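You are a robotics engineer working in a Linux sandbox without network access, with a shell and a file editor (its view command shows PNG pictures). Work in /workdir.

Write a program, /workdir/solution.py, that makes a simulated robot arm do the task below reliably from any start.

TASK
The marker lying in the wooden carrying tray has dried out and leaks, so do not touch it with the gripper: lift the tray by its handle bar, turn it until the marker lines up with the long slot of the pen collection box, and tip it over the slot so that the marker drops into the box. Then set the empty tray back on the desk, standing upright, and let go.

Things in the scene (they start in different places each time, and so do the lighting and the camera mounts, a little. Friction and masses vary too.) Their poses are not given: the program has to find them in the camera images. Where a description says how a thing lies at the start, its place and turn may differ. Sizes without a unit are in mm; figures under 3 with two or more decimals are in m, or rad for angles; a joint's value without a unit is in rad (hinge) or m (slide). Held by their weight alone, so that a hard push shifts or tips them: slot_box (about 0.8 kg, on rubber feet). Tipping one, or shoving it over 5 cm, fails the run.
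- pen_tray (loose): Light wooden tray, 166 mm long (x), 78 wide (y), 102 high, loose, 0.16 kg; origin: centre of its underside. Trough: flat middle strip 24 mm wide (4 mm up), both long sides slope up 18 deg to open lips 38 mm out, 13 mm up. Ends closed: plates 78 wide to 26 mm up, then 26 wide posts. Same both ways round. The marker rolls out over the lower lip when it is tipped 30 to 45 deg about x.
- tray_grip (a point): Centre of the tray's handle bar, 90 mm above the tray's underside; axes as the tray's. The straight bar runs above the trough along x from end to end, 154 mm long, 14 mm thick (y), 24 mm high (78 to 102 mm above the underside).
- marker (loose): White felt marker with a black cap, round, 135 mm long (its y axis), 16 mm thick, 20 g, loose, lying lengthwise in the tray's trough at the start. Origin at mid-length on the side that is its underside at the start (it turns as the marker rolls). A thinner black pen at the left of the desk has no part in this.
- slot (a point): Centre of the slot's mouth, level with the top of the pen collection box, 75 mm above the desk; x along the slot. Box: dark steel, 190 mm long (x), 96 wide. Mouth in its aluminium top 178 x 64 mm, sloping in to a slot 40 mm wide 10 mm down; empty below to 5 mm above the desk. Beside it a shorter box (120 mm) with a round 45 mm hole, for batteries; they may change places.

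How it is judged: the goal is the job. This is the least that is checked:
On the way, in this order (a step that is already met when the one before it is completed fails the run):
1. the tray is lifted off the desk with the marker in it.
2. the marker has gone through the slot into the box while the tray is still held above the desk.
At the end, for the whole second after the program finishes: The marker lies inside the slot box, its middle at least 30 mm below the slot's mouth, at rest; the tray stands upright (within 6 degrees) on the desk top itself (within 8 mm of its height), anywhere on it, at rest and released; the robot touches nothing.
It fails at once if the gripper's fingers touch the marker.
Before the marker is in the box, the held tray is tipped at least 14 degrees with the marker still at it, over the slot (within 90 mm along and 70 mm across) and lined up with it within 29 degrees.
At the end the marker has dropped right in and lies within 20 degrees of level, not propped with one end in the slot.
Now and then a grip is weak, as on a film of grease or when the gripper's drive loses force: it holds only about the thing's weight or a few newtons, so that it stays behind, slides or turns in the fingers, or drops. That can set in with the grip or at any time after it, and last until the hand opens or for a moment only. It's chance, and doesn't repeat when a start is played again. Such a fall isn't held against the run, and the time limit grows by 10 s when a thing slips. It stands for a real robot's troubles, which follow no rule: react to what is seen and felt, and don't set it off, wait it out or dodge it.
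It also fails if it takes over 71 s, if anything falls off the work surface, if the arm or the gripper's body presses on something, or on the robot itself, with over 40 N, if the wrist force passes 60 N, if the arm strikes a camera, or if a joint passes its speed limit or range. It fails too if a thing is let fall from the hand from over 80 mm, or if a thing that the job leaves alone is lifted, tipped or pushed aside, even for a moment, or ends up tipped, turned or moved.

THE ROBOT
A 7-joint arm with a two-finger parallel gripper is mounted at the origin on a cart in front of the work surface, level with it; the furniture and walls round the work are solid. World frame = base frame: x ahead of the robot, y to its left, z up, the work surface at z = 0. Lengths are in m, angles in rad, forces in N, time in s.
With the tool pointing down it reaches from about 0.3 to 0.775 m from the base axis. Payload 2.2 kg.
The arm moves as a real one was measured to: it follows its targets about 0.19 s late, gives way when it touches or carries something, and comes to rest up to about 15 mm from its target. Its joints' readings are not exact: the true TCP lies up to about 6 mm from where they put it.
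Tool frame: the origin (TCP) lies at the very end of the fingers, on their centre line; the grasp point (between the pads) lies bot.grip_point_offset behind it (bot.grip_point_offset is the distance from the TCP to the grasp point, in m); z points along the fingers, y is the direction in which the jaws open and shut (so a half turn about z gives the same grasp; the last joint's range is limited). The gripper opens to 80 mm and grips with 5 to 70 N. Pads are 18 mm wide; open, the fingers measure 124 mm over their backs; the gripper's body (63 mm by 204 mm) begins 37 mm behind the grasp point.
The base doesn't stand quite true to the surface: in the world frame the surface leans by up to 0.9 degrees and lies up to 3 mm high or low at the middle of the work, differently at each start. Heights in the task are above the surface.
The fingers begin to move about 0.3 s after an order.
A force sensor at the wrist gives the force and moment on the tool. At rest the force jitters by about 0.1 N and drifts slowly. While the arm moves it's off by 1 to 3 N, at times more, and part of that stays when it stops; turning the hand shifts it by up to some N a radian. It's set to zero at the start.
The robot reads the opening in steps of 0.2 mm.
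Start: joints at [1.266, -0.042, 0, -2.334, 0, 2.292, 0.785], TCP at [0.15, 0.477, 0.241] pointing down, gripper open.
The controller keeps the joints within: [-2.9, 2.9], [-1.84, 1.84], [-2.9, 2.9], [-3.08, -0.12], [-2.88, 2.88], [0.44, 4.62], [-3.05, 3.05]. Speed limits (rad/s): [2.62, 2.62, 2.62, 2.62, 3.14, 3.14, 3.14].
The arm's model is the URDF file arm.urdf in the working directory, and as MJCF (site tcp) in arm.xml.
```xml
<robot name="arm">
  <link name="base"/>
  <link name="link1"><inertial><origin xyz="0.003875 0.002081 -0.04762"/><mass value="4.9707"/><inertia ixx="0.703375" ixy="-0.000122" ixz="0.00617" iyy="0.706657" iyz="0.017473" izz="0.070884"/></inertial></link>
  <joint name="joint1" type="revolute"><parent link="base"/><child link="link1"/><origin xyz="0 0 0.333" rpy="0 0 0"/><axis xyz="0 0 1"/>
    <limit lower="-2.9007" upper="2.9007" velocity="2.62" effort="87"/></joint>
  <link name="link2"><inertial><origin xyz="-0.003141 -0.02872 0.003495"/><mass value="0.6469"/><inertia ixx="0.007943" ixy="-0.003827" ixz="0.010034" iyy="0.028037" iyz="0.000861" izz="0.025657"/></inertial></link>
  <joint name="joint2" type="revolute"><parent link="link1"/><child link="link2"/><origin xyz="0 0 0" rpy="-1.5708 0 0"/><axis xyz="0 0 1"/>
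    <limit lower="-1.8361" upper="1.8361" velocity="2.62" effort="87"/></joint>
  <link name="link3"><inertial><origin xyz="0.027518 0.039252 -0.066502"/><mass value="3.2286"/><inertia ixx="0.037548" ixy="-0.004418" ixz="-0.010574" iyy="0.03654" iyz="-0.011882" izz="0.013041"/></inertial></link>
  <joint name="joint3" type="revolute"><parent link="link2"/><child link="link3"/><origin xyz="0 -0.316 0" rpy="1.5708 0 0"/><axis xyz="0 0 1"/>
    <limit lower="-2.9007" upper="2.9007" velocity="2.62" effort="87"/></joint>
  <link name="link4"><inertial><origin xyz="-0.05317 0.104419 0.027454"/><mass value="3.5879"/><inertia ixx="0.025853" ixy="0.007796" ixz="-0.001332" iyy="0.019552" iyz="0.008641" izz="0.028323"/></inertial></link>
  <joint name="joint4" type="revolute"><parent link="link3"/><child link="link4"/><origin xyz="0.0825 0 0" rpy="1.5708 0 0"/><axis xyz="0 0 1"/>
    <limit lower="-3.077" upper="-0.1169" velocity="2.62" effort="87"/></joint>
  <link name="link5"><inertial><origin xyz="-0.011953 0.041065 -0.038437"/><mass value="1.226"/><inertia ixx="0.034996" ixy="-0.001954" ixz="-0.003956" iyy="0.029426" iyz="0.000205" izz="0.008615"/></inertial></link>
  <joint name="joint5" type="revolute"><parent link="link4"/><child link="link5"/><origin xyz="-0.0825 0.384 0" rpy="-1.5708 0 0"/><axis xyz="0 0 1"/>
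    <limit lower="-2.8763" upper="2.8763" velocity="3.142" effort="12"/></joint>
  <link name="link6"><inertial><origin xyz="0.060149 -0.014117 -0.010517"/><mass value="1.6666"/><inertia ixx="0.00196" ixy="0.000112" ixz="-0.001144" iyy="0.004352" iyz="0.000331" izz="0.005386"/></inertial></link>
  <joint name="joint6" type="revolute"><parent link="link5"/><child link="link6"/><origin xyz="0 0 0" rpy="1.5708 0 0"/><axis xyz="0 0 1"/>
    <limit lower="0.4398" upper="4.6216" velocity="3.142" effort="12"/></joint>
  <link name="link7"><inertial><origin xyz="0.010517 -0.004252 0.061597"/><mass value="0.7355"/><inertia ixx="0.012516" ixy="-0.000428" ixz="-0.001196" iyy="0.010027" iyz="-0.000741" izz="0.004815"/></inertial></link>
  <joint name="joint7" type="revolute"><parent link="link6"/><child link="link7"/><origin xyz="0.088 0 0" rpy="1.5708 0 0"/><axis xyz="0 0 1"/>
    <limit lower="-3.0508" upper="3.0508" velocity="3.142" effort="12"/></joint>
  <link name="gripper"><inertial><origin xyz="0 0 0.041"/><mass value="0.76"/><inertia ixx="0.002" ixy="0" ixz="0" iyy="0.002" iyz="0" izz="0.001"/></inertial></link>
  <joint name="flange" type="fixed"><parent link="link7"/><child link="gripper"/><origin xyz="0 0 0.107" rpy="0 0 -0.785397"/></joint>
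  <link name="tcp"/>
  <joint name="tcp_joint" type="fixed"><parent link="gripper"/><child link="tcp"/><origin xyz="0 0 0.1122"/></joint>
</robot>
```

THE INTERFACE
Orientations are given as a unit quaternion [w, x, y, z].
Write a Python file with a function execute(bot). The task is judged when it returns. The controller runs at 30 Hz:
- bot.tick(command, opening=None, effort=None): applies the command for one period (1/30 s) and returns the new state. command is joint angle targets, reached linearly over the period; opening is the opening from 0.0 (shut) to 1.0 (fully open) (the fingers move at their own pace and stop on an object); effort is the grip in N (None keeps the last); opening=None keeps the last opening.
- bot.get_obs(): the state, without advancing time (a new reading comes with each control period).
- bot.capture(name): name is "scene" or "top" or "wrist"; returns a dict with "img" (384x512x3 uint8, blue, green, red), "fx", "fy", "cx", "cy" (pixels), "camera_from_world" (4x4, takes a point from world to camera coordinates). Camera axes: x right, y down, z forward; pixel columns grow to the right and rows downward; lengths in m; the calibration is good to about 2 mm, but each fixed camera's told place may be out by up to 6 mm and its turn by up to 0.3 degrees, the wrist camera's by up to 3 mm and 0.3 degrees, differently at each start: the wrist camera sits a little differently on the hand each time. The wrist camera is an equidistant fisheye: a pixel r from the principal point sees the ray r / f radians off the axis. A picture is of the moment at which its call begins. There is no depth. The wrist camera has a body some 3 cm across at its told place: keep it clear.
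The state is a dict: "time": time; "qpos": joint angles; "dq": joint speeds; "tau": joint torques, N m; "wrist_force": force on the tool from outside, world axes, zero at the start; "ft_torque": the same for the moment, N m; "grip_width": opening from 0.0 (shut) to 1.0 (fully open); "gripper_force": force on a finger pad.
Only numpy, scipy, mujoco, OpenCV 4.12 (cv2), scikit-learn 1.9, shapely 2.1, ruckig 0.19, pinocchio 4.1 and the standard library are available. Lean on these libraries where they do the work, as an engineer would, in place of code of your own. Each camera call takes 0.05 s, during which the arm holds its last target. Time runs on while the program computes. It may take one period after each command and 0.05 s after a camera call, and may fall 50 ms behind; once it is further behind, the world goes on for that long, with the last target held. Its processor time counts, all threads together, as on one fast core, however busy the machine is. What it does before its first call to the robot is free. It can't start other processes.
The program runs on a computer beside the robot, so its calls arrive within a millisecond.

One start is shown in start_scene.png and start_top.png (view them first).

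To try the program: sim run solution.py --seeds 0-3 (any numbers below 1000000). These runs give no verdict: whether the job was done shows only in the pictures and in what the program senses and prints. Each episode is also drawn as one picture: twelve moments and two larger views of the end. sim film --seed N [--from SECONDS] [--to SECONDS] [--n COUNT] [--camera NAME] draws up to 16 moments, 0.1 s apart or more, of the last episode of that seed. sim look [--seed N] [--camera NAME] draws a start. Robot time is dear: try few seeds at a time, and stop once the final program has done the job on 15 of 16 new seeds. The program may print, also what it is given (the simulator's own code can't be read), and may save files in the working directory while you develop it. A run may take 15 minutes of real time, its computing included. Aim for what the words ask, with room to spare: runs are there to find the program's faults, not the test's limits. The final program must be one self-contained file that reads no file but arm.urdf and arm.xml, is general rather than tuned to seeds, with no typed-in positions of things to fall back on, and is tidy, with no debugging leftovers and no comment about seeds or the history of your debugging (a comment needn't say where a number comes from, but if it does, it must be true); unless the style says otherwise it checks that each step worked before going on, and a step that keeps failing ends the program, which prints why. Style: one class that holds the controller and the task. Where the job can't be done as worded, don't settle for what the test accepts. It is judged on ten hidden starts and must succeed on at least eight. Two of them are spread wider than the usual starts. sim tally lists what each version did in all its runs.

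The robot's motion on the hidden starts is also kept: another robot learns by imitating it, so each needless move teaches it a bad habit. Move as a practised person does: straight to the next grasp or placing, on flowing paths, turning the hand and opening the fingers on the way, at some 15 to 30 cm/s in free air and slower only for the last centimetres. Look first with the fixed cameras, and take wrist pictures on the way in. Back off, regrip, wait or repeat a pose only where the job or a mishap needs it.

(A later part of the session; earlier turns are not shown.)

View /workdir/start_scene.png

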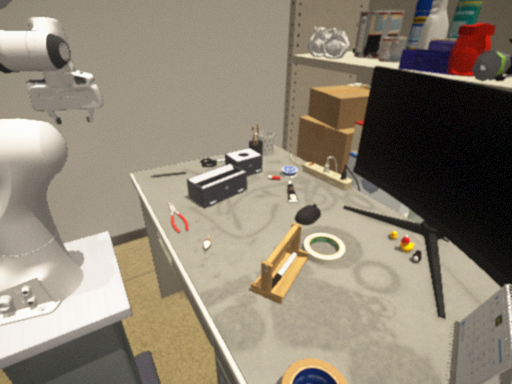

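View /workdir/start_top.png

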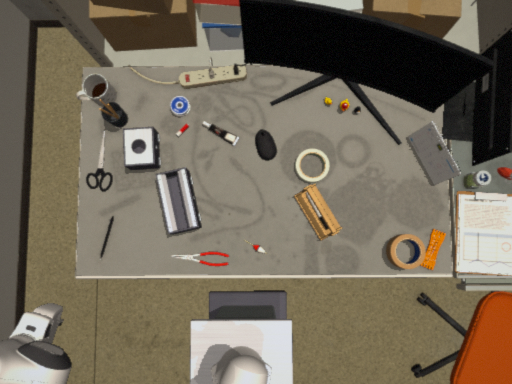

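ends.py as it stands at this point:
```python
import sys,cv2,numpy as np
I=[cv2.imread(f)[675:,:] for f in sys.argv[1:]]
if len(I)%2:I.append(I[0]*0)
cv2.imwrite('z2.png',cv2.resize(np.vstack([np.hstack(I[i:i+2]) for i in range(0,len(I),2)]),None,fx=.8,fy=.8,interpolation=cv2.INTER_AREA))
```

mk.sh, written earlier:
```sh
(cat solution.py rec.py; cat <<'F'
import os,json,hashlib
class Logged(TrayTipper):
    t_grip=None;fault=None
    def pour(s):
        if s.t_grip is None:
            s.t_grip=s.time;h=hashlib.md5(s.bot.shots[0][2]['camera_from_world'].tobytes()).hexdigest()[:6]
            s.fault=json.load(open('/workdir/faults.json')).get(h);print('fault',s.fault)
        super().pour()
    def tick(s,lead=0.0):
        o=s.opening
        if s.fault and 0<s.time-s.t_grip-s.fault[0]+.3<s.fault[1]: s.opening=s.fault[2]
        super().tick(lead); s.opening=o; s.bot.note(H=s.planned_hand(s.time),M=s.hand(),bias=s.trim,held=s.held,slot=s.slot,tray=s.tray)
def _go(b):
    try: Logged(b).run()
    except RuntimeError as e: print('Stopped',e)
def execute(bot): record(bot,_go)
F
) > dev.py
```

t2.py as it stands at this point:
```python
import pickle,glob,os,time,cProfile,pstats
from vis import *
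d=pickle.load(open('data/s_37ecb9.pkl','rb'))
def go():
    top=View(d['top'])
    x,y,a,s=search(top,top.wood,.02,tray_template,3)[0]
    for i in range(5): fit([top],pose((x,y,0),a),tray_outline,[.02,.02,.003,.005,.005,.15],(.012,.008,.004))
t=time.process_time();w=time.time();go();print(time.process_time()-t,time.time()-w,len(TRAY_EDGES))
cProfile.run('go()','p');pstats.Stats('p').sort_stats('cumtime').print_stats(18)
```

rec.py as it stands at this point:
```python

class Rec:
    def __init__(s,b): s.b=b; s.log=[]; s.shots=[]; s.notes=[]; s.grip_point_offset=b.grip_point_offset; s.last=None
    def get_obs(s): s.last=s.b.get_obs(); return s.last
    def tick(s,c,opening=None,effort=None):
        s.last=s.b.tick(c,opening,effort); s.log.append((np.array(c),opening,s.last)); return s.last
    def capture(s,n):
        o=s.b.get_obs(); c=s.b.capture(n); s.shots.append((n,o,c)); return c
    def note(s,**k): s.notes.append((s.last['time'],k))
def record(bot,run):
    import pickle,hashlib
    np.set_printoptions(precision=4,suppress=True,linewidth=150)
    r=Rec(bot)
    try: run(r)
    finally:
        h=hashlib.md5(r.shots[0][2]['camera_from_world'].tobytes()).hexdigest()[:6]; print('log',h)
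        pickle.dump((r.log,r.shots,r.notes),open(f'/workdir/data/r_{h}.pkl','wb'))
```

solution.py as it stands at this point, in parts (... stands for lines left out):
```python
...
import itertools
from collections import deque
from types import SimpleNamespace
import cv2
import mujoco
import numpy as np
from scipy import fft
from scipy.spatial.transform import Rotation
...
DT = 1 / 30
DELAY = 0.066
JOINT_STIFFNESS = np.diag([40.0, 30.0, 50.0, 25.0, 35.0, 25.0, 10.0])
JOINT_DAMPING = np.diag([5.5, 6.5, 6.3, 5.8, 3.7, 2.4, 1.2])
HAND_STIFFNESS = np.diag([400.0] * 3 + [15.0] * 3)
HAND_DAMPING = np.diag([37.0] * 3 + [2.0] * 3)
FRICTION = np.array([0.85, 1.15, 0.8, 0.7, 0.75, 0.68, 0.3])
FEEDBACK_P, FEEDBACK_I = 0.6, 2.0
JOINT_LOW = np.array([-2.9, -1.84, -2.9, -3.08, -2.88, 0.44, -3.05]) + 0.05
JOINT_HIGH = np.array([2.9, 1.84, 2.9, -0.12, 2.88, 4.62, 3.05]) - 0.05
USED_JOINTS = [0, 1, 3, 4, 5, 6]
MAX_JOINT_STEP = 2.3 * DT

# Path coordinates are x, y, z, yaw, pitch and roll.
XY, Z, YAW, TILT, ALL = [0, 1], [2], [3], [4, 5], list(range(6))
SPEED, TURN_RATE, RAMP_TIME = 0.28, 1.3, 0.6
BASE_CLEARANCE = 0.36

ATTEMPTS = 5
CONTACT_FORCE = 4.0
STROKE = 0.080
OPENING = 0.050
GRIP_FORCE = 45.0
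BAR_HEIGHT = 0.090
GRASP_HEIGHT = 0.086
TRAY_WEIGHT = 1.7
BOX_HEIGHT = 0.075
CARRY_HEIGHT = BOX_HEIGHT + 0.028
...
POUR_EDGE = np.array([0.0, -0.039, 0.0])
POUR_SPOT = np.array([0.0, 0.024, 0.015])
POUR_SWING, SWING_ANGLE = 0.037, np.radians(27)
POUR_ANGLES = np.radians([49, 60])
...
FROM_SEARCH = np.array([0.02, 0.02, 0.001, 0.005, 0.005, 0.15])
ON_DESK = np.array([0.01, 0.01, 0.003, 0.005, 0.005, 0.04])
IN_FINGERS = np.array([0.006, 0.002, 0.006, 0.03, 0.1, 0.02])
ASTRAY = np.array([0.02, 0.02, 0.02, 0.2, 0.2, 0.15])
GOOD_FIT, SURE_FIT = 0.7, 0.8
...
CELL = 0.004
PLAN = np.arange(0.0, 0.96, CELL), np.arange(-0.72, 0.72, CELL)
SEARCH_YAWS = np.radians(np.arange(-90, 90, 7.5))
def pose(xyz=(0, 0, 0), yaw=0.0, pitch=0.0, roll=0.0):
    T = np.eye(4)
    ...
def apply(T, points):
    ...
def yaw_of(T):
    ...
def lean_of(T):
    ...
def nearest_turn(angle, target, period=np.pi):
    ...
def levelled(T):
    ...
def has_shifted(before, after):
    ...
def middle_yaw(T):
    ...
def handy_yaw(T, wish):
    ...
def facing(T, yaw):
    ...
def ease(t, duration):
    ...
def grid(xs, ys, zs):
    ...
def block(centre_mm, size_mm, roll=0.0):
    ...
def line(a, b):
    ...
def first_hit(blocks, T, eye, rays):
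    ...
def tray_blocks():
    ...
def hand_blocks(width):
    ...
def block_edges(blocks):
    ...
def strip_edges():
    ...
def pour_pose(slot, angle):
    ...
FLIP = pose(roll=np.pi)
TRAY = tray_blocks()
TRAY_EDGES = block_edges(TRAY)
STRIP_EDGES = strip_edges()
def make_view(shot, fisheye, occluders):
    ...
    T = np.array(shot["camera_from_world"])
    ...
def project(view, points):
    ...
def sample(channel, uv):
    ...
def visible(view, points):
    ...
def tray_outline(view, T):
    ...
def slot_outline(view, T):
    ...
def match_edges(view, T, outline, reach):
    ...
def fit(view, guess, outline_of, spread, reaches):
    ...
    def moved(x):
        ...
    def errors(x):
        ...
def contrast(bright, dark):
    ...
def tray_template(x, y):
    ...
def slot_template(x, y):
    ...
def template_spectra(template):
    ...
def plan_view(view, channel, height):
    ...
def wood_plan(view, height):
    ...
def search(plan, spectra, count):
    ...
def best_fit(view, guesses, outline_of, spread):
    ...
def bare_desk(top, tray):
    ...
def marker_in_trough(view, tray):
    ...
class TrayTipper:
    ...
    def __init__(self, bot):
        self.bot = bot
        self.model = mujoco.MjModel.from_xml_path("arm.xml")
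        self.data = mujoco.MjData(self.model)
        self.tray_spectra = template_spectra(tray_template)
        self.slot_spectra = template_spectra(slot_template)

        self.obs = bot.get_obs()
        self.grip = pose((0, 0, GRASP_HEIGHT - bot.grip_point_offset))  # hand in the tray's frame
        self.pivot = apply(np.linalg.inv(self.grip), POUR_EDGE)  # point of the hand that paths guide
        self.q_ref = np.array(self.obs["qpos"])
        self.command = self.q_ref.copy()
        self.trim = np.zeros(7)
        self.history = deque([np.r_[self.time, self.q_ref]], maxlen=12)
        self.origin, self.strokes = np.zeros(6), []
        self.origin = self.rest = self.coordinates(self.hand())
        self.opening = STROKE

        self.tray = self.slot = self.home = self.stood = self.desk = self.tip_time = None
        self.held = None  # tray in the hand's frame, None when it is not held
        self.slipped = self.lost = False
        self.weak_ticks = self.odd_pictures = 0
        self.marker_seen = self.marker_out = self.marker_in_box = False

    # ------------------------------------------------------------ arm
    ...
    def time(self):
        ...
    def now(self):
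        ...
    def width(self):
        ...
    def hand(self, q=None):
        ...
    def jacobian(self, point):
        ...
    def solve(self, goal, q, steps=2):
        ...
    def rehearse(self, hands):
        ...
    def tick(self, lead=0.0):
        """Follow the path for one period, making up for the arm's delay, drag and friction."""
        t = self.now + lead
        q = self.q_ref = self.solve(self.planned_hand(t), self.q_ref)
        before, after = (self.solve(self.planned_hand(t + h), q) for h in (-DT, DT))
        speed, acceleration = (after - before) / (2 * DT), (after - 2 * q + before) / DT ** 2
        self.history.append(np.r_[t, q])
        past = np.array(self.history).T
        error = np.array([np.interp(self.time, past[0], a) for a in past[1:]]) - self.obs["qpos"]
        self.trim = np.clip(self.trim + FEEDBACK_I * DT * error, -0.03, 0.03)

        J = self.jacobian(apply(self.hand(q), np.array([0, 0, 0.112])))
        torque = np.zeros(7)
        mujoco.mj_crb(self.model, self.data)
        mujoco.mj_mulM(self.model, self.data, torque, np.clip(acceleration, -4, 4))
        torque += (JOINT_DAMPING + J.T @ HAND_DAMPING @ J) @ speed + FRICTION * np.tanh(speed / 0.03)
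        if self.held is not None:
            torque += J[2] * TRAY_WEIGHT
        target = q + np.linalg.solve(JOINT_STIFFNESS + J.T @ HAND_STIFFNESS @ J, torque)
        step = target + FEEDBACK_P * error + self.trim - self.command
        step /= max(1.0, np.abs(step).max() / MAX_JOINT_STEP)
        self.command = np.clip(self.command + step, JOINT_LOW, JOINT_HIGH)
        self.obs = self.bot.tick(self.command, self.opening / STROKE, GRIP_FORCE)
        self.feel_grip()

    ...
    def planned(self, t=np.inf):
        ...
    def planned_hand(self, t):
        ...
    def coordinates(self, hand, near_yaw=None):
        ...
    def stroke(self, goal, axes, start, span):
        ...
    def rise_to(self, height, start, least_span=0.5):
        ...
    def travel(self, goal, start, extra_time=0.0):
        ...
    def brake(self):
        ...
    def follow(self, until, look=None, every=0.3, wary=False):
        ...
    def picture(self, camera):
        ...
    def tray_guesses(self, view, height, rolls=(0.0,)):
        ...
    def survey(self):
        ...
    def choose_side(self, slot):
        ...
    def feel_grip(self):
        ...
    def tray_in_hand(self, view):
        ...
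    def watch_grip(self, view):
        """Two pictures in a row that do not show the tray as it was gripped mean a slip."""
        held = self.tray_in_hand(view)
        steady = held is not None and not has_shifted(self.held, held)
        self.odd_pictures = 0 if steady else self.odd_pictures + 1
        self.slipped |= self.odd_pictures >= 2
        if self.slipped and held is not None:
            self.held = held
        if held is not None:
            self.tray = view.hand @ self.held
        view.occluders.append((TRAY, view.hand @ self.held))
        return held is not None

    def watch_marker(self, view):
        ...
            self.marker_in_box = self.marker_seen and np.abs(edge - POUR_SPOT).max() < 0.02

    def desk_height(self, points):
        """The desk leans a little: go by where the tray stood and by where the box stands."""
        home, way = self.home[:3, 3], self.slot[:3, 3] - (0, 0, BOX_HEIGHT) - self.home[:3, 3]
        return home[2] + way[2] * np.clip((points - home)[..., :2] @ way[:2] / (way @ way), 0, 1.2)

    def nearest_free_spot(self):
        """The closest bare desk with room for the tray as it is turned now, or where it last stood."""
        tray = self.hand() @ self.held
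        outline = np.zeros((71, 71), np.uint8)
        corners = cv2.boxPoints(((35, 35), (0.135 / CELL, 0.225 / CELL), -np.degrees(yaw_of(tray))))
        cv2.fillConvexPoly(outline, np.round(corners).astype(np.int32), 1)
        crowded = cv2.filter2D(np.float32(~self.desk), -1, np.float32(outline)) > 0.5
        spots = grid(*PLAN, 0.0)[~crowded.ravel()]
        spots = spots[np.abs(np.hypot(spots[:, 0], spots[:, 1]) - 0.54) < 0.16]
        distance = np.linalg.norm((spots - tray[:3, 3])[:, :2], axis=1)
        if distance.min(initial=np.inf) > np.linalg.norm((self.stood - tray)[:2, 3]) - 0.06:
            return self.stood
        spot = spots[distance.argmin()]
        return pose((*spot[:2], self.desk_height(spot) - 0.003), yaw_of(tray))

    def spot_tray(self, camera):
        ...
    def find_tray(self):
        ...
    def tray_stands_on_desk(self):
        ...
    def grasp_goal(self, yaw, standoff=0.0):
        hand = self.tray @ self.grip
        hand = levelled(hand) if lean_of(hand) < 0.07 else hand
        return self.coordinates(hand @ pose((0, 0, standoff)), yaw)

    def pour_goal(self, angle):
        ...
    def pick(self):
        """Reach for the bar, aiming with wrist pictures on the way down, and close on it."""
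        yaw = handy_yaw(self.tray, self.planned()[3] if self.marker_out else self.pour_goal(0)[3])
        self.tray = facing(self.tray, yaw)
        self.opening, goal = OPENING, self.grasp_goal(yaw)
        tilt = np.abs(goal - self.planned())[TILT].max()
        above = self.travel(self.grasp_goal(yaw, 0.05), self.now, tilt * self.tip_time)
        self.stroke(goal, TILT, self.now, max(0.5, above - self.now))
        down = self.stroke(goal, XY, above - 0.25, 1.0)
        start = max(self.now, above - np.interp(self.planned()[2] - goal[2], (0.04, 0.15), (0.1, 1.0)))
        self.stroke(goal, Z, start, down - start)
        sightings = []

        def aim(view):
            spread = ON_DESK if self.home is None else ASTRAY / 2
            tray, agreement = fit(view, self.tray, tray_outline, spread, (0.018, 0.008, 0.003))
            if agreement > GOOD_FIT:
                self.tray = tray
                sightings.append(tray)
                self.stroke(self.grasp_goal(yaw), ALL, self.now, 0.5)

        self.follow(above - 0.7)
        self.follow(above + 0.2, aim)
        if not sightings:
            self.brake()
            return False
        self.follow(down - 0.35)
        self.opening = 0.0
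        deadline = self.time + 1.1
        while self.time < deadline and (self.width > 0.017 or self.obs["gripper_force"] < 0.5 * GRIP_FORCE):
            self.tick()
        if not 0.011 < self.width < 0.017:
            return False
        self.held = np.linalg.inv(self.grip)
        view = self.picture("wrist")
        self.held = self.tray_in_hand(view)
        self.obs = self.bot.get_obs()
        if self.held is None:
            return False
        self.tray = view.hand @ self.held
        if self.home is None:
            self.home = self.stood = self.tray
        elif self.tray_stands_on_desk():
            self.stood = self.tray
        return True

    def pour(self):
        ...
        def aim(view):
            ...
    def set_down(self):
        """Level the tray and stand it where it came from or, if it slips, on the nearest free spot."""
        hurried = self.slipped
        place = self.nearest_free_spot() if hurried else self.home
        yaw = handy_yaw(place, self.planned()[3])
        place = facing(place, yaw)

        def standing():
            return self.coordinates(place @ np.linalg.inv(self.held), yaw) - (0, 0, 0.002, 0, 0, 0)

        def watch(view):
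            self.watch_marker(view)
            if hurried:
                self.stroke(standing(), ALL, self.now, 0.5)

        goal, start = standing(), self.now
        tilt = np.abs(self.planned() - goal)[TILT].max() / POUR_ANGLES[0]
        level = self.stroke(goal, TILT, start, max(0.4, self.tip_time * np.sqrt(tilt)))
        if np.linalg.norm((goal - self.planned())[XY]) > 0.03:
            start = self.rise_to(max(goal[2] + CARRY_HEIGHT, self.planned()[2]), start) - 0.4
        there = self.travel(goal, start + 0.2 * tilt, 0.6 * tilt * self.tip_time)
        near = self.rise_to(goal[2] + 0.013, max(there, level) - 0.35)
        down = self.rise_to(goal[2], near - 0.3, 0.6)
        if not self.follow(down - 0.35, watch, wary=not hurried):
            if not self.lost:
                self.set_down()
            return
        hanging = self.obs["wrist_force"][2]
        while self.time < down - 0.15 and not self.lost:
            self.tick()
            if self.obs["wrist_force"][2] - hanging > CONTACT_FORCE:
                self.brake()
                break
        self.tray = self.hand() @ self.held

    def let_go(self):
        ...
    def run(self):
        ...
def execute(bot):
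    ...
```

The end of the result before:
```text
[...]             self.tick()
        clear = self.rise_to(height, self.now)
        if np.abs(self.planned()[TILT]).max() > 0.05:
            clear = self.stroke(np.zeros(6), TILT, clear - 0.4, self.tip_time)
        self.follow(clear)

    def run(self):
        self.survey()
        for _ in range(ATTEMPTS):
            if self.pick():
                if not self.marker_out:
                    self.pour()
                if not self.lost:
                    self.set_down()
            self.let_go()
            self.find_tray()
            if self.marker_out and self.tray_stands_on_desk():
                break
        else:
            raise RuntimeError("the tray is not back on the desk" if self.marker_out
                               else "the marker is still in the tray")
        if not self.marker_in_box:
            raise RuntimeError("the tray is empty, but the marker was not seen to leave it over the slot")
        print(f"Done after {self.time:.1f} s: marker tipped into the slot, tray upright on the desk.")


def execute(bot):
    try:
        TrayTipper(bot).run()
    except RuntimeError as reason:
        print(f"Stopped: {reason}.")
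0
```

```bash
cd /workdir; python3 - <<'E'
s=open('solution.py').read()
def rep(a,b):
    global s
    assert s.count(a)==1,(a,s.count(a))
    s=s.replace(a,b)
rep('''JOINT_HIGH = np.array([2.9, 1.84, 2.9, -0.12, 2.88, 4.62, 3.05]) - 0.05
''','''JOINT_HIGH = np.array([2.9, 1.84, 2.9, -0.5, 2.88, 4.62, 3.05]) - 0.05  # elbow short of straight
''')
rep("FEEDBACK_P, FEEDBACK_I =","FLANGE = np.array([0.0, 0.0, 0.112])\nFEEDBACK_P, FEEDBACK_I =")
rep("np.array([0, 0, 0.112])))","FLANGE))")
rep('''        self.opening, goal = OPENING, self.grasp_goal(yaw)
''','''        if self.rehearse([self.tray @ self.grip, pose((0, 0, CARRY_HEIGHT)) @ self.tray @ self.grip]) is None:
            raise RuntimeError("the tray is out of the arm's reach")
        self.opening, goal = OPENING, self.grasp_goal(yaw)
''')
rep('''        if self.rehearse([self.tray @ self.grip, pose((0, 0, CARRY_HEIGHT)) @ self.tray @ self.grip]) is None:
''','''        hand = self.tray @ self.grip
        if self.rehearse([hand, pose((0, 0, 0.08)) @ hand]) is None:
''')
rep('''        held = self.tray_in_hand(view)
        steady =''','''        unmoved = fit(view, view.hand @ self.held, tray_outline, IN_FINGERS / 100, (0.002,))[1] > 0.52
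        held = self.held if unmoved else self.tray_in_hand(view)
        steady =''')
rep('''ATTEMPTS = 5
CONTACT_FORCE = 4.0
STROKE = 0.080
''','''ATTEMPTS = 5
CONTACT_FORCE = 4.0
FULL_OPENING = 0.080
''')
s=s.replace("= STROKE\n","= FULL_OPENING\n").replace("* STROKE\n","* FULL_OPENING\n").replace("/ STROKE,","/ FULL_OPENING,")
rep('''        self.tray = self.slot = self.home = self.stood = self.desk = self.tip_time = None
''','''        self.tray = self.slot = self.desk = self.tip_time = None
        self.home = self.stood = None  # where the tray was first and last picked off the desk
''')
open('solution.py','w').write(s)
E
grep -n STROKE solution.py; cat > t7.py <<'E'
import pickle,glob,os
from solution import *
d=pickle.load(open('data/s_37ecb9.pkl','rb'))
class B:
    grip_point_offset=.0088
    def get_obs(s):return d['obs']
r=TrayTipper(B());np.set_printoptions(precision=2,suppress=True,linewidth=200)
for h in '9f3125 0e759e cfe884 a572af d31331 0de5ec 9d78ce 5b4315'.split():
    log,shots,notes=pickle.load(open(f'data/r_{h}.pkl','rb'));A=[];r.held=None;S=[];odd=[]
    for n,o,c in shots:
        if n!='wrist':continue
        if o['gripper_force']<10: r.held=None;continue
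        H=r.hand(o['qpos']);v=make_view(c,True,[(hand_blocks(.014),H)]);v.hand=H
        if r.held is None:
            r.held=pose((0,0,-.081));r.held=r.tray_in_hand(v)
            S.append([fit(v,H@pose((x,0,z),pitch=p)@r.held,tray_outline,IN_FINGERS/100,(.002,))[1] for x,z,p in((0,.002,0),(0,.004,0),(0,.008,0),(.005,0,0),(0,0,.06))])
        A.append(fit(v,H@r.held,tray_outline,IN_FINGERS/100,(.002,))[1]);r.watch_grip(v);odd.append(r.odd_pictures)
    print(h,np.sort(A)[[0,1,2,3,len(A)//2]],'shifted',np.array(S[0]),sum(odd))
for rr in (.3,.33,.74,.76,.775,.79):
    H=pose((rr*.9,-rr*.436,0),.3)@r.grip;q=r.rehearse([H,pose((0,0,.08))@H]);print(rr,None if q is None else q[:,3])
E
OPENBLAS_NUM_THREADS=1 python3 t7.py
```

```text
9f3125 [0.66 0.86 0.86 0.88 0.89] shifted [0.77 0.64 0.45 0.41 0.54] 0
0e759e [0.88 0.88 0.89 0.89 0.91] shifted [0.75 0.61 0.48 0.4  0.52] 0
cfe884 [0.83 0.85 0.85 0.85 0.9 ] shifted [0.69 0.6  0.42 0.38 0.5 ] 0
a572af [0.67 0.84 0.88 0.88 0.91] shifted [0.68 0.62 0.42 0.41 0.6 ] 0
d31331 [0.75 0.82 0.84 0.86 0.91] shifted [0.77 0.6  0.47 0.39 0.56] 0
0de5ec [0.62 0.77 0.77 0.78 0.9 ] shifted [0.74 0.61 0.38 0.37 0.41] 0
9d78ce [0.86 0.86 0.88 0.88 0.93] shifted [0.77 0.62 0.48 0.43 0.53] 0
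5b4315 [0.61 0.72 0.74 0.75 0.86] shifted [0.77 0.62 0.44 0.38 0.58] 0
0.3 [-3.03 -3.03]
0.33 [-2.94 -2.93]
0.74 [-1.34 -1.33]
0.76 [-1.19 -1.19]
0.775 [-1.06 -1.06]
0.79 [-0.9  -0.89]
```

```bash
cd /workdir; sed -i 's/(0.002,))\[1\] > 0.52/(0.002,))[1] > 0.6/' solution.py; echo '{"9963d2":[0.3,0.2,0.02],"d31331":[2.0,0.6,0.04],"0de5ec":[6.6,0.3,0.02]}' > faults.json; sh mk.sh; sim run dev.py --seeds 2; sim run dev.py --seeds 12-13; python3 ends.py $(ls -t pics/film* | head -3)
```

View /workdir/z2.png

```text
seed 2: ran (20.62 s)
  peaks (forces smoothed over 0.04 s; joint_speed as a share of its limit): {'wrist_N': 3.51, 'joint_speed': 0.49}
  printed:
    fault [0.3, 0.2, 0.02]
    5.8 s: the tray left the fingers.
    Done after 19.3 s: marker tipped into the slot, tray upright on the desk.
    log 9963d2
seed 2 drawn, picture: /workdir/pics/film_33_2.png
1 run
seed 12: ran (14.02 s, 0.12 s of it while the program computed)
  peaks (forces smoothed over 0.04 s; joint_speed as a share of its limit): {'wrist_N': 3.97, 'joint_speed': 0.33}
  printed:
    fault [2.0, 0.6, 0.04]
    7.5 s: the tray left the fingers.
    Stopped no camera shows the tray standing, so it has probably fallen over
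    log d31331
seed 13: ran (15.77 s)
  peaks (forces smoothed over 0.04 s; joint_speed as a share of its limit): {'wrist_N': 3.98, 'joint_speed': 0.46}
  printed:
    fault [6.6, 0.3, 0.02]
    12.3 s: the tray left the fingers.
    Done after 14.5 s: marker tipped into the slot, tray upright on the desk.
    log 0de5ec
seed 12 drawn, picture: /workdir/pics/film_35_12.png
seed 13 drawn, picture: /workdir/pics/film_35_13.png
2 run
```

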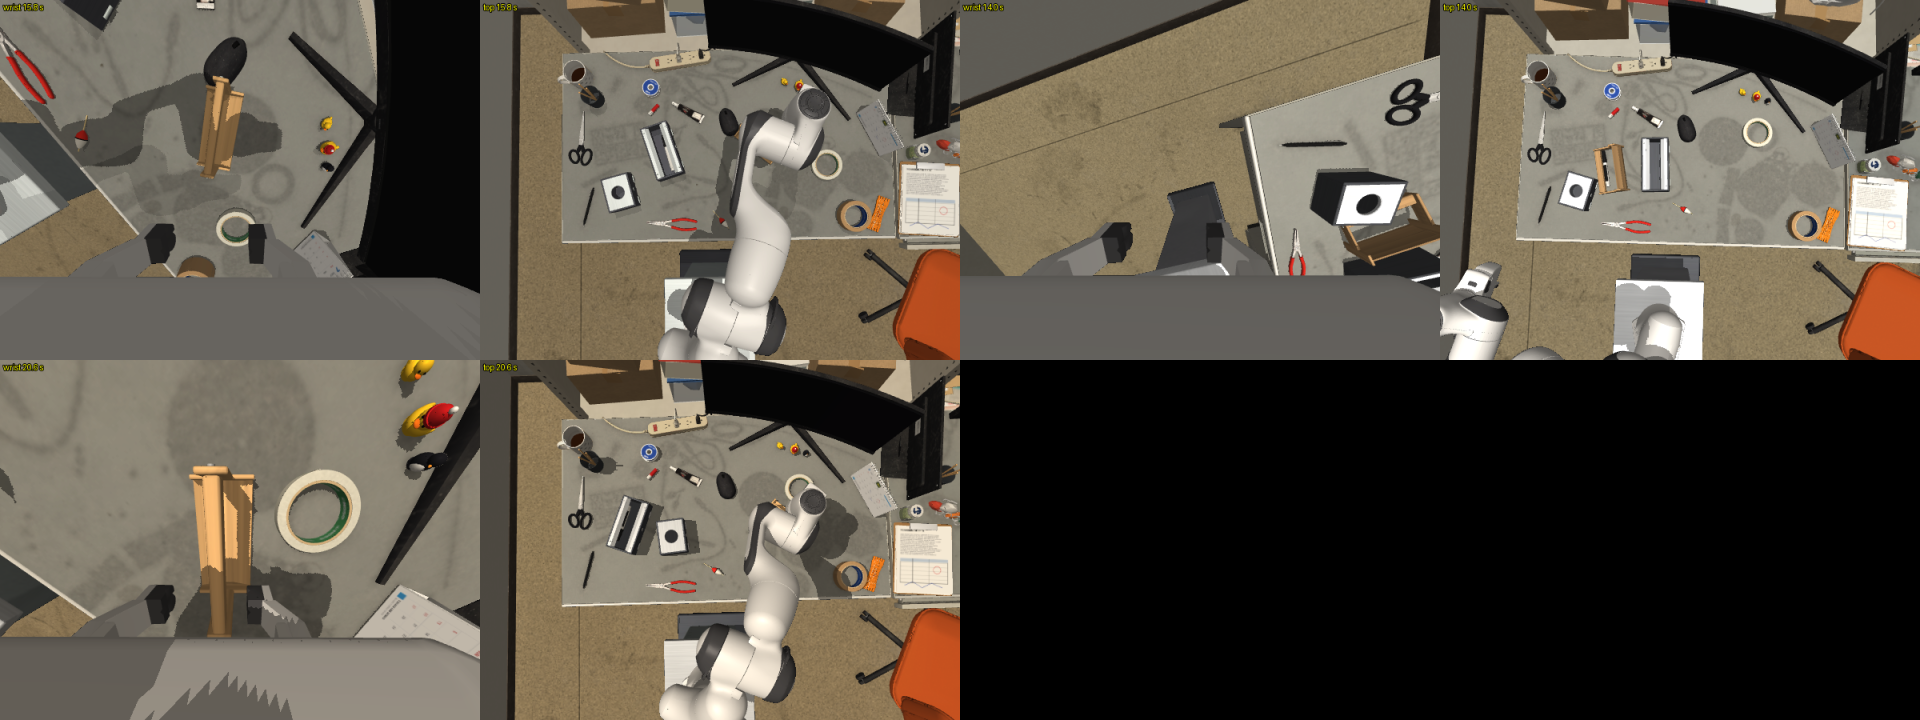

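```bash
cd /workdir; python3 - <<'E'
s=open('solution.py').read()
def rep(a,b):
    global s
    assert s.count(a)==1,(a,s.count(a))
    s=s.replace(a,b)
rep('''    def nearest_free_spot(self):
        """The closest bare desk with room for the tray as it is turned now, or where it last stood."""
        tray = self.hand() @ self.held
''','''    def nearest_support(self):
        """Where a slipping tray can stand soonest: on the slot box, on bare desk or where it stood."""
        tray = self.hand() @ self.held
        if np.linalg.norm((tray - self.slot)[:2, 3]) < 0.085 and tray[2, 3] > BOX_HEIGHT - 0.02:
            return levelled(self.slot)
''')
rep("self.nearest_free_spot()","self.nearest_support()")
rep("if it slips, on the nearest free spot.","if it slips, on the nearest support.")
rep('''        if np.linalg.norm((goal - self.planned())[XY]) > 0.03:
''','''        if np.linalg.norm((goal - self.planned())[XY]) > 0.03 and place[2, 3] < BOX_HEIGHT / 2:
''')
rep('''        there = self.travel(goal, start + 0.2 * tilt''','''        elif place[2, 3] > BOX_HEIGHT / 2:
            self.rise_to(goal[2] + 0.013, start)
        there = self.travel(goal, start + 0.2 * tilt''')
rep('''        if np.linalg.norm((goal - self.planned())[XY]) > 0.03 and place[2, 3] < BOX_HEIGHT / 2:
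            start = self.rise_to(max(goal[2] + CARRY_HEIGHT, self.planned()[2]), start) - 0.4
        elif place[2, 3] > BOX_HEIGHT / 2:
            self.rise_to(goal[2] + 0.013, start)
''','''        if place[2, 3] > BOX_HEIGHT / 2:
            self.rise_to(goal[2] + 0.013, start)
        elif np.linalg.norm((goal - self.planned())[XY]) > 0.03:
            start = self.rise_to(max(goal[2] + CARRY_HEIGHT, self.planned()[2]), start) - 0.4
''')
open('solution.py','w').write(s)
s=open('mk.sh').read()
s=s.replace("s.fault[1]: s.opening=s.fault[2]","s.fault[1]:\n            if s.fault[2]: s.opening=s.fault[2]\n            else: s.slipped=True")
open('mk.sh','w').write(s)
E
echo '{"d31331":[2.1,0.3,0.02],"a572af":[3.75,0.1,0],"0de5ec":[4.9,0.1,0]}' > faults.json; sh mk.sh; sim run dev.py --seeds 11-13; python3 ends.py $(ls -t pics/film* | head -3|sort)
```

View /workdir/z2.png

```text
seed 11: ran (18.18 s)
  peaks (forces smoothed over 0.04 s; joint_speed as a share of its limit): {'wrist_N': 5.18, 'joint_speed': 0.66}
  printed:
    fault [3.75, 0.1, 0]
    10.3 s: the tray slipped in the fingers.
    Done after 16.9 s: marker tipped into the slot, tray upright on the desk.
    log a572af
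seed 12: ran (20.0 s)
  peaks (forces smoothed over 0.04 s; joint_speed as a share of its limit): {'wrist_N': 5.64, 'joint_speed': 0.6}
  printed:
    fault [2.1, 0.3, 0.02]
    7.8 s: the tray slipped in the fingers.
    Done after 18.7 s: marker tipped into the slot, tray upright on the desk.
    log d31331
seed 13: ran (20.28 s)
  peaks (forces smoothed over 0.04 s; joint_speed as a share of its limit): {'wrist_N': 6.63, 'joint_speed': 0.45}
  printed:
    fault [4.9, 0.1, 0]
    12.0 s: the tray slipped in the fingers.
    Done after 19.0 s: marker tipped into the slot, tray upright on the desk.
    log 0de5ec
seed 11 drawn, picture: /workdir/pics/film_38_11.png
seed 12 drawn, picture: /workdir/pics/film_38_12.png
seed 13 drawn, picture: /workdir/pics/film_38_13.png
3 run
```

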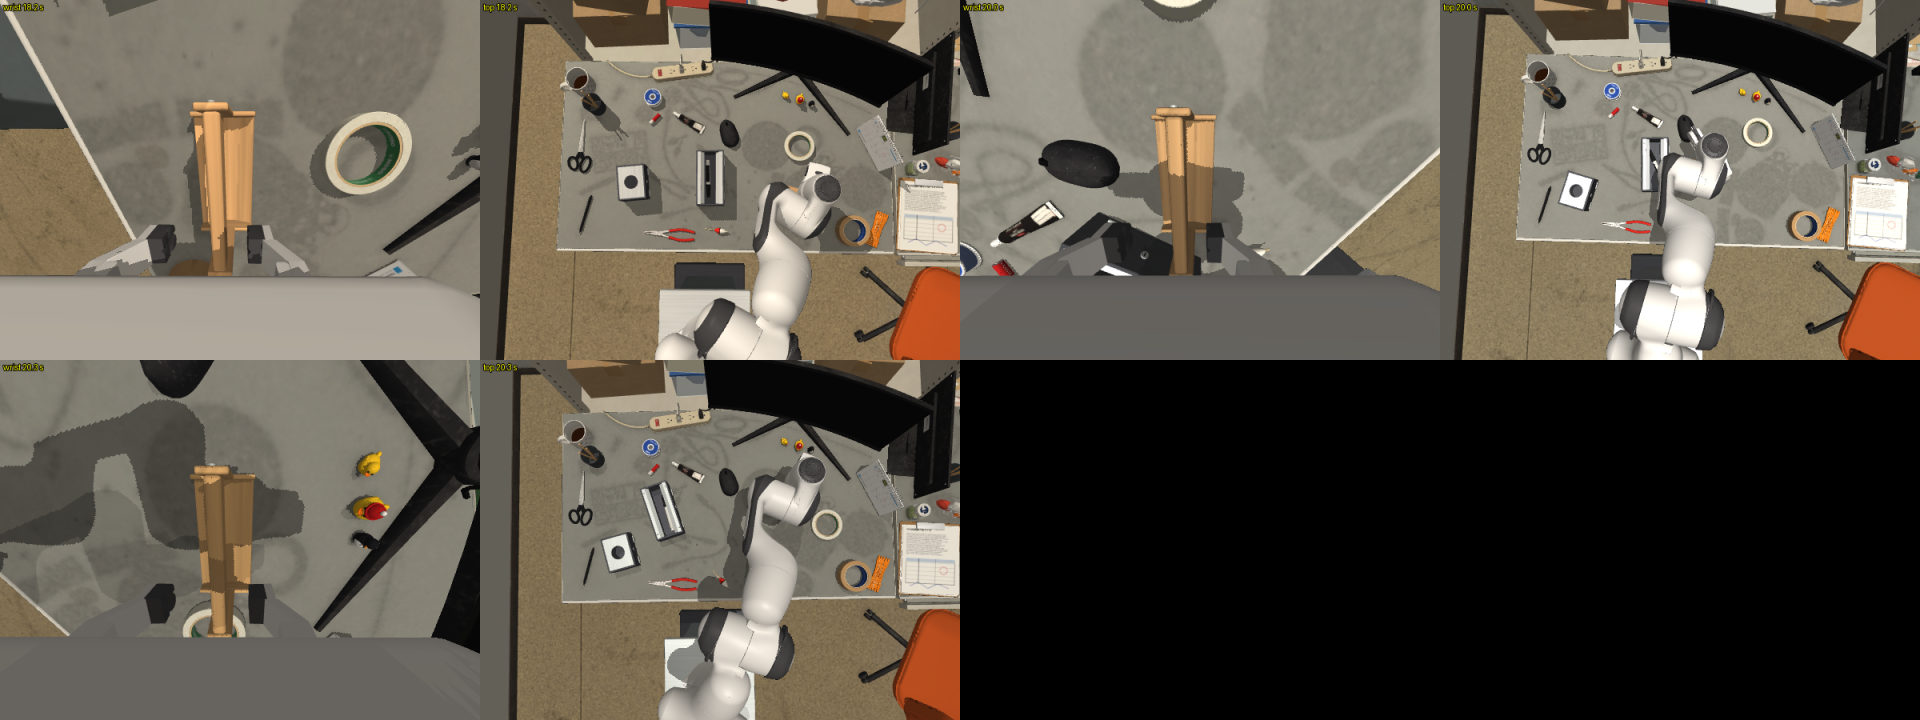

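```bash
cd /workdir; sim run solution.py --seeds 2000-2007 | grep -v -e drawn -e printed:; cat > ends2.py <<'E'
import sys,cv2,numpy as np
I=[]
for f in sys.argv[1:]:
    a=cv2.imread(f)[675:];I.append(cv2.putText(np.hstack([cv2.resize(a[:,120:480],(320,400)),cv2.resize(a[90:320,690:1000],(540,400),interpolation=cv2.INTER_CUBIC)]),f.split('_')[-1][:-4],(5,30),0,.8,(0,255,0),2))
cv2.imwrite('z2.png',np.vstack([np.hstack(I[i:i+2]) for i in range(0,len(I),2)]))
E
python3 ends2.py pics/film_*_200?.png
```

View /workdir/z2.png

```text
seed 2000: ran (19.02 s)
  peaks (forces smoothed over 0.04 s; joint_speed as a share of its limit): {'wrist_N': 3.14, 'joint_speed': 0.4}
    11.2 s: the tray slipped in the fingers.
    Done after 17.7 s: marker tipped into the slot, tray upright on the desk.
seed 2001: ran (16.72 s)
  peaks (forces smoothed over 0.04 s; joint_speed as a share of its limit): {'wrist_N': 3.86, 'joint_speed': 0.5}
    Done after 15.4 s: marker tipped into the slot, tray upright on the desk.
seed 2002: ran (14.23 s)
  peaks (forces smoothed over 0.04 s; joint_speed as a share of its limit): {'wrist_N': 8.83, 'joint_speed': 0.51}
    Done after 12.9 s: marker tipped into the slot, tray upright on the desk.
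seed 2003: ran (19.42 s)
  peaks (forces smoothed over 0.04 s; joint_speed as a share of its limit): {'wrist_N': 4.69, 'joint_speed': 0.51}
    7.5 s: the tray slipped in the fingers.
    16.9 s: the tray slipped in the fingers.
    Done after 18.1 s: marker tipped into the slot, tray upright on the desk.
seed 2004: ran (17.05 s)
  peaks (forces smoothed over 0.04 s; joint_speed as a share of its limit): {'wrist_N': 3.21, 'joint_speed': 0.51}
    Done after 15.8 s: marker tipped into the slot, tray upright on the desk.
seed 2005: ran (15.67 s)
  peaks (forces smoothed over 0.04 s; joint_speed as a share of its limit): {'wrist_N': 3.56, 'joint_speed': 0.49}
    Done after 14.4 s: marker tipped into the slot, tray upright on the desk.
seed 2006: ran (16.32 s)
  peaks (forces smoothed over 0.04 s; joint_speed as a share of its limit): {'wrist_N': 5.3, 'joint_speed': 0.65}
    Done after 15.0 s: marker tipped into the slot, tray upright on the desk.
seed 2007: ran (16.22 s, 0.07 s of it while the program computed)
  peaks (forces smoothed over 0.04 s; joint_speed as a share of its limit): {'wrist_N': 3.78, 'joint_speed': 0.59}
    Done after 14.9 s: marker tipped into the slot, tray upright on the desk.
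8 run
```

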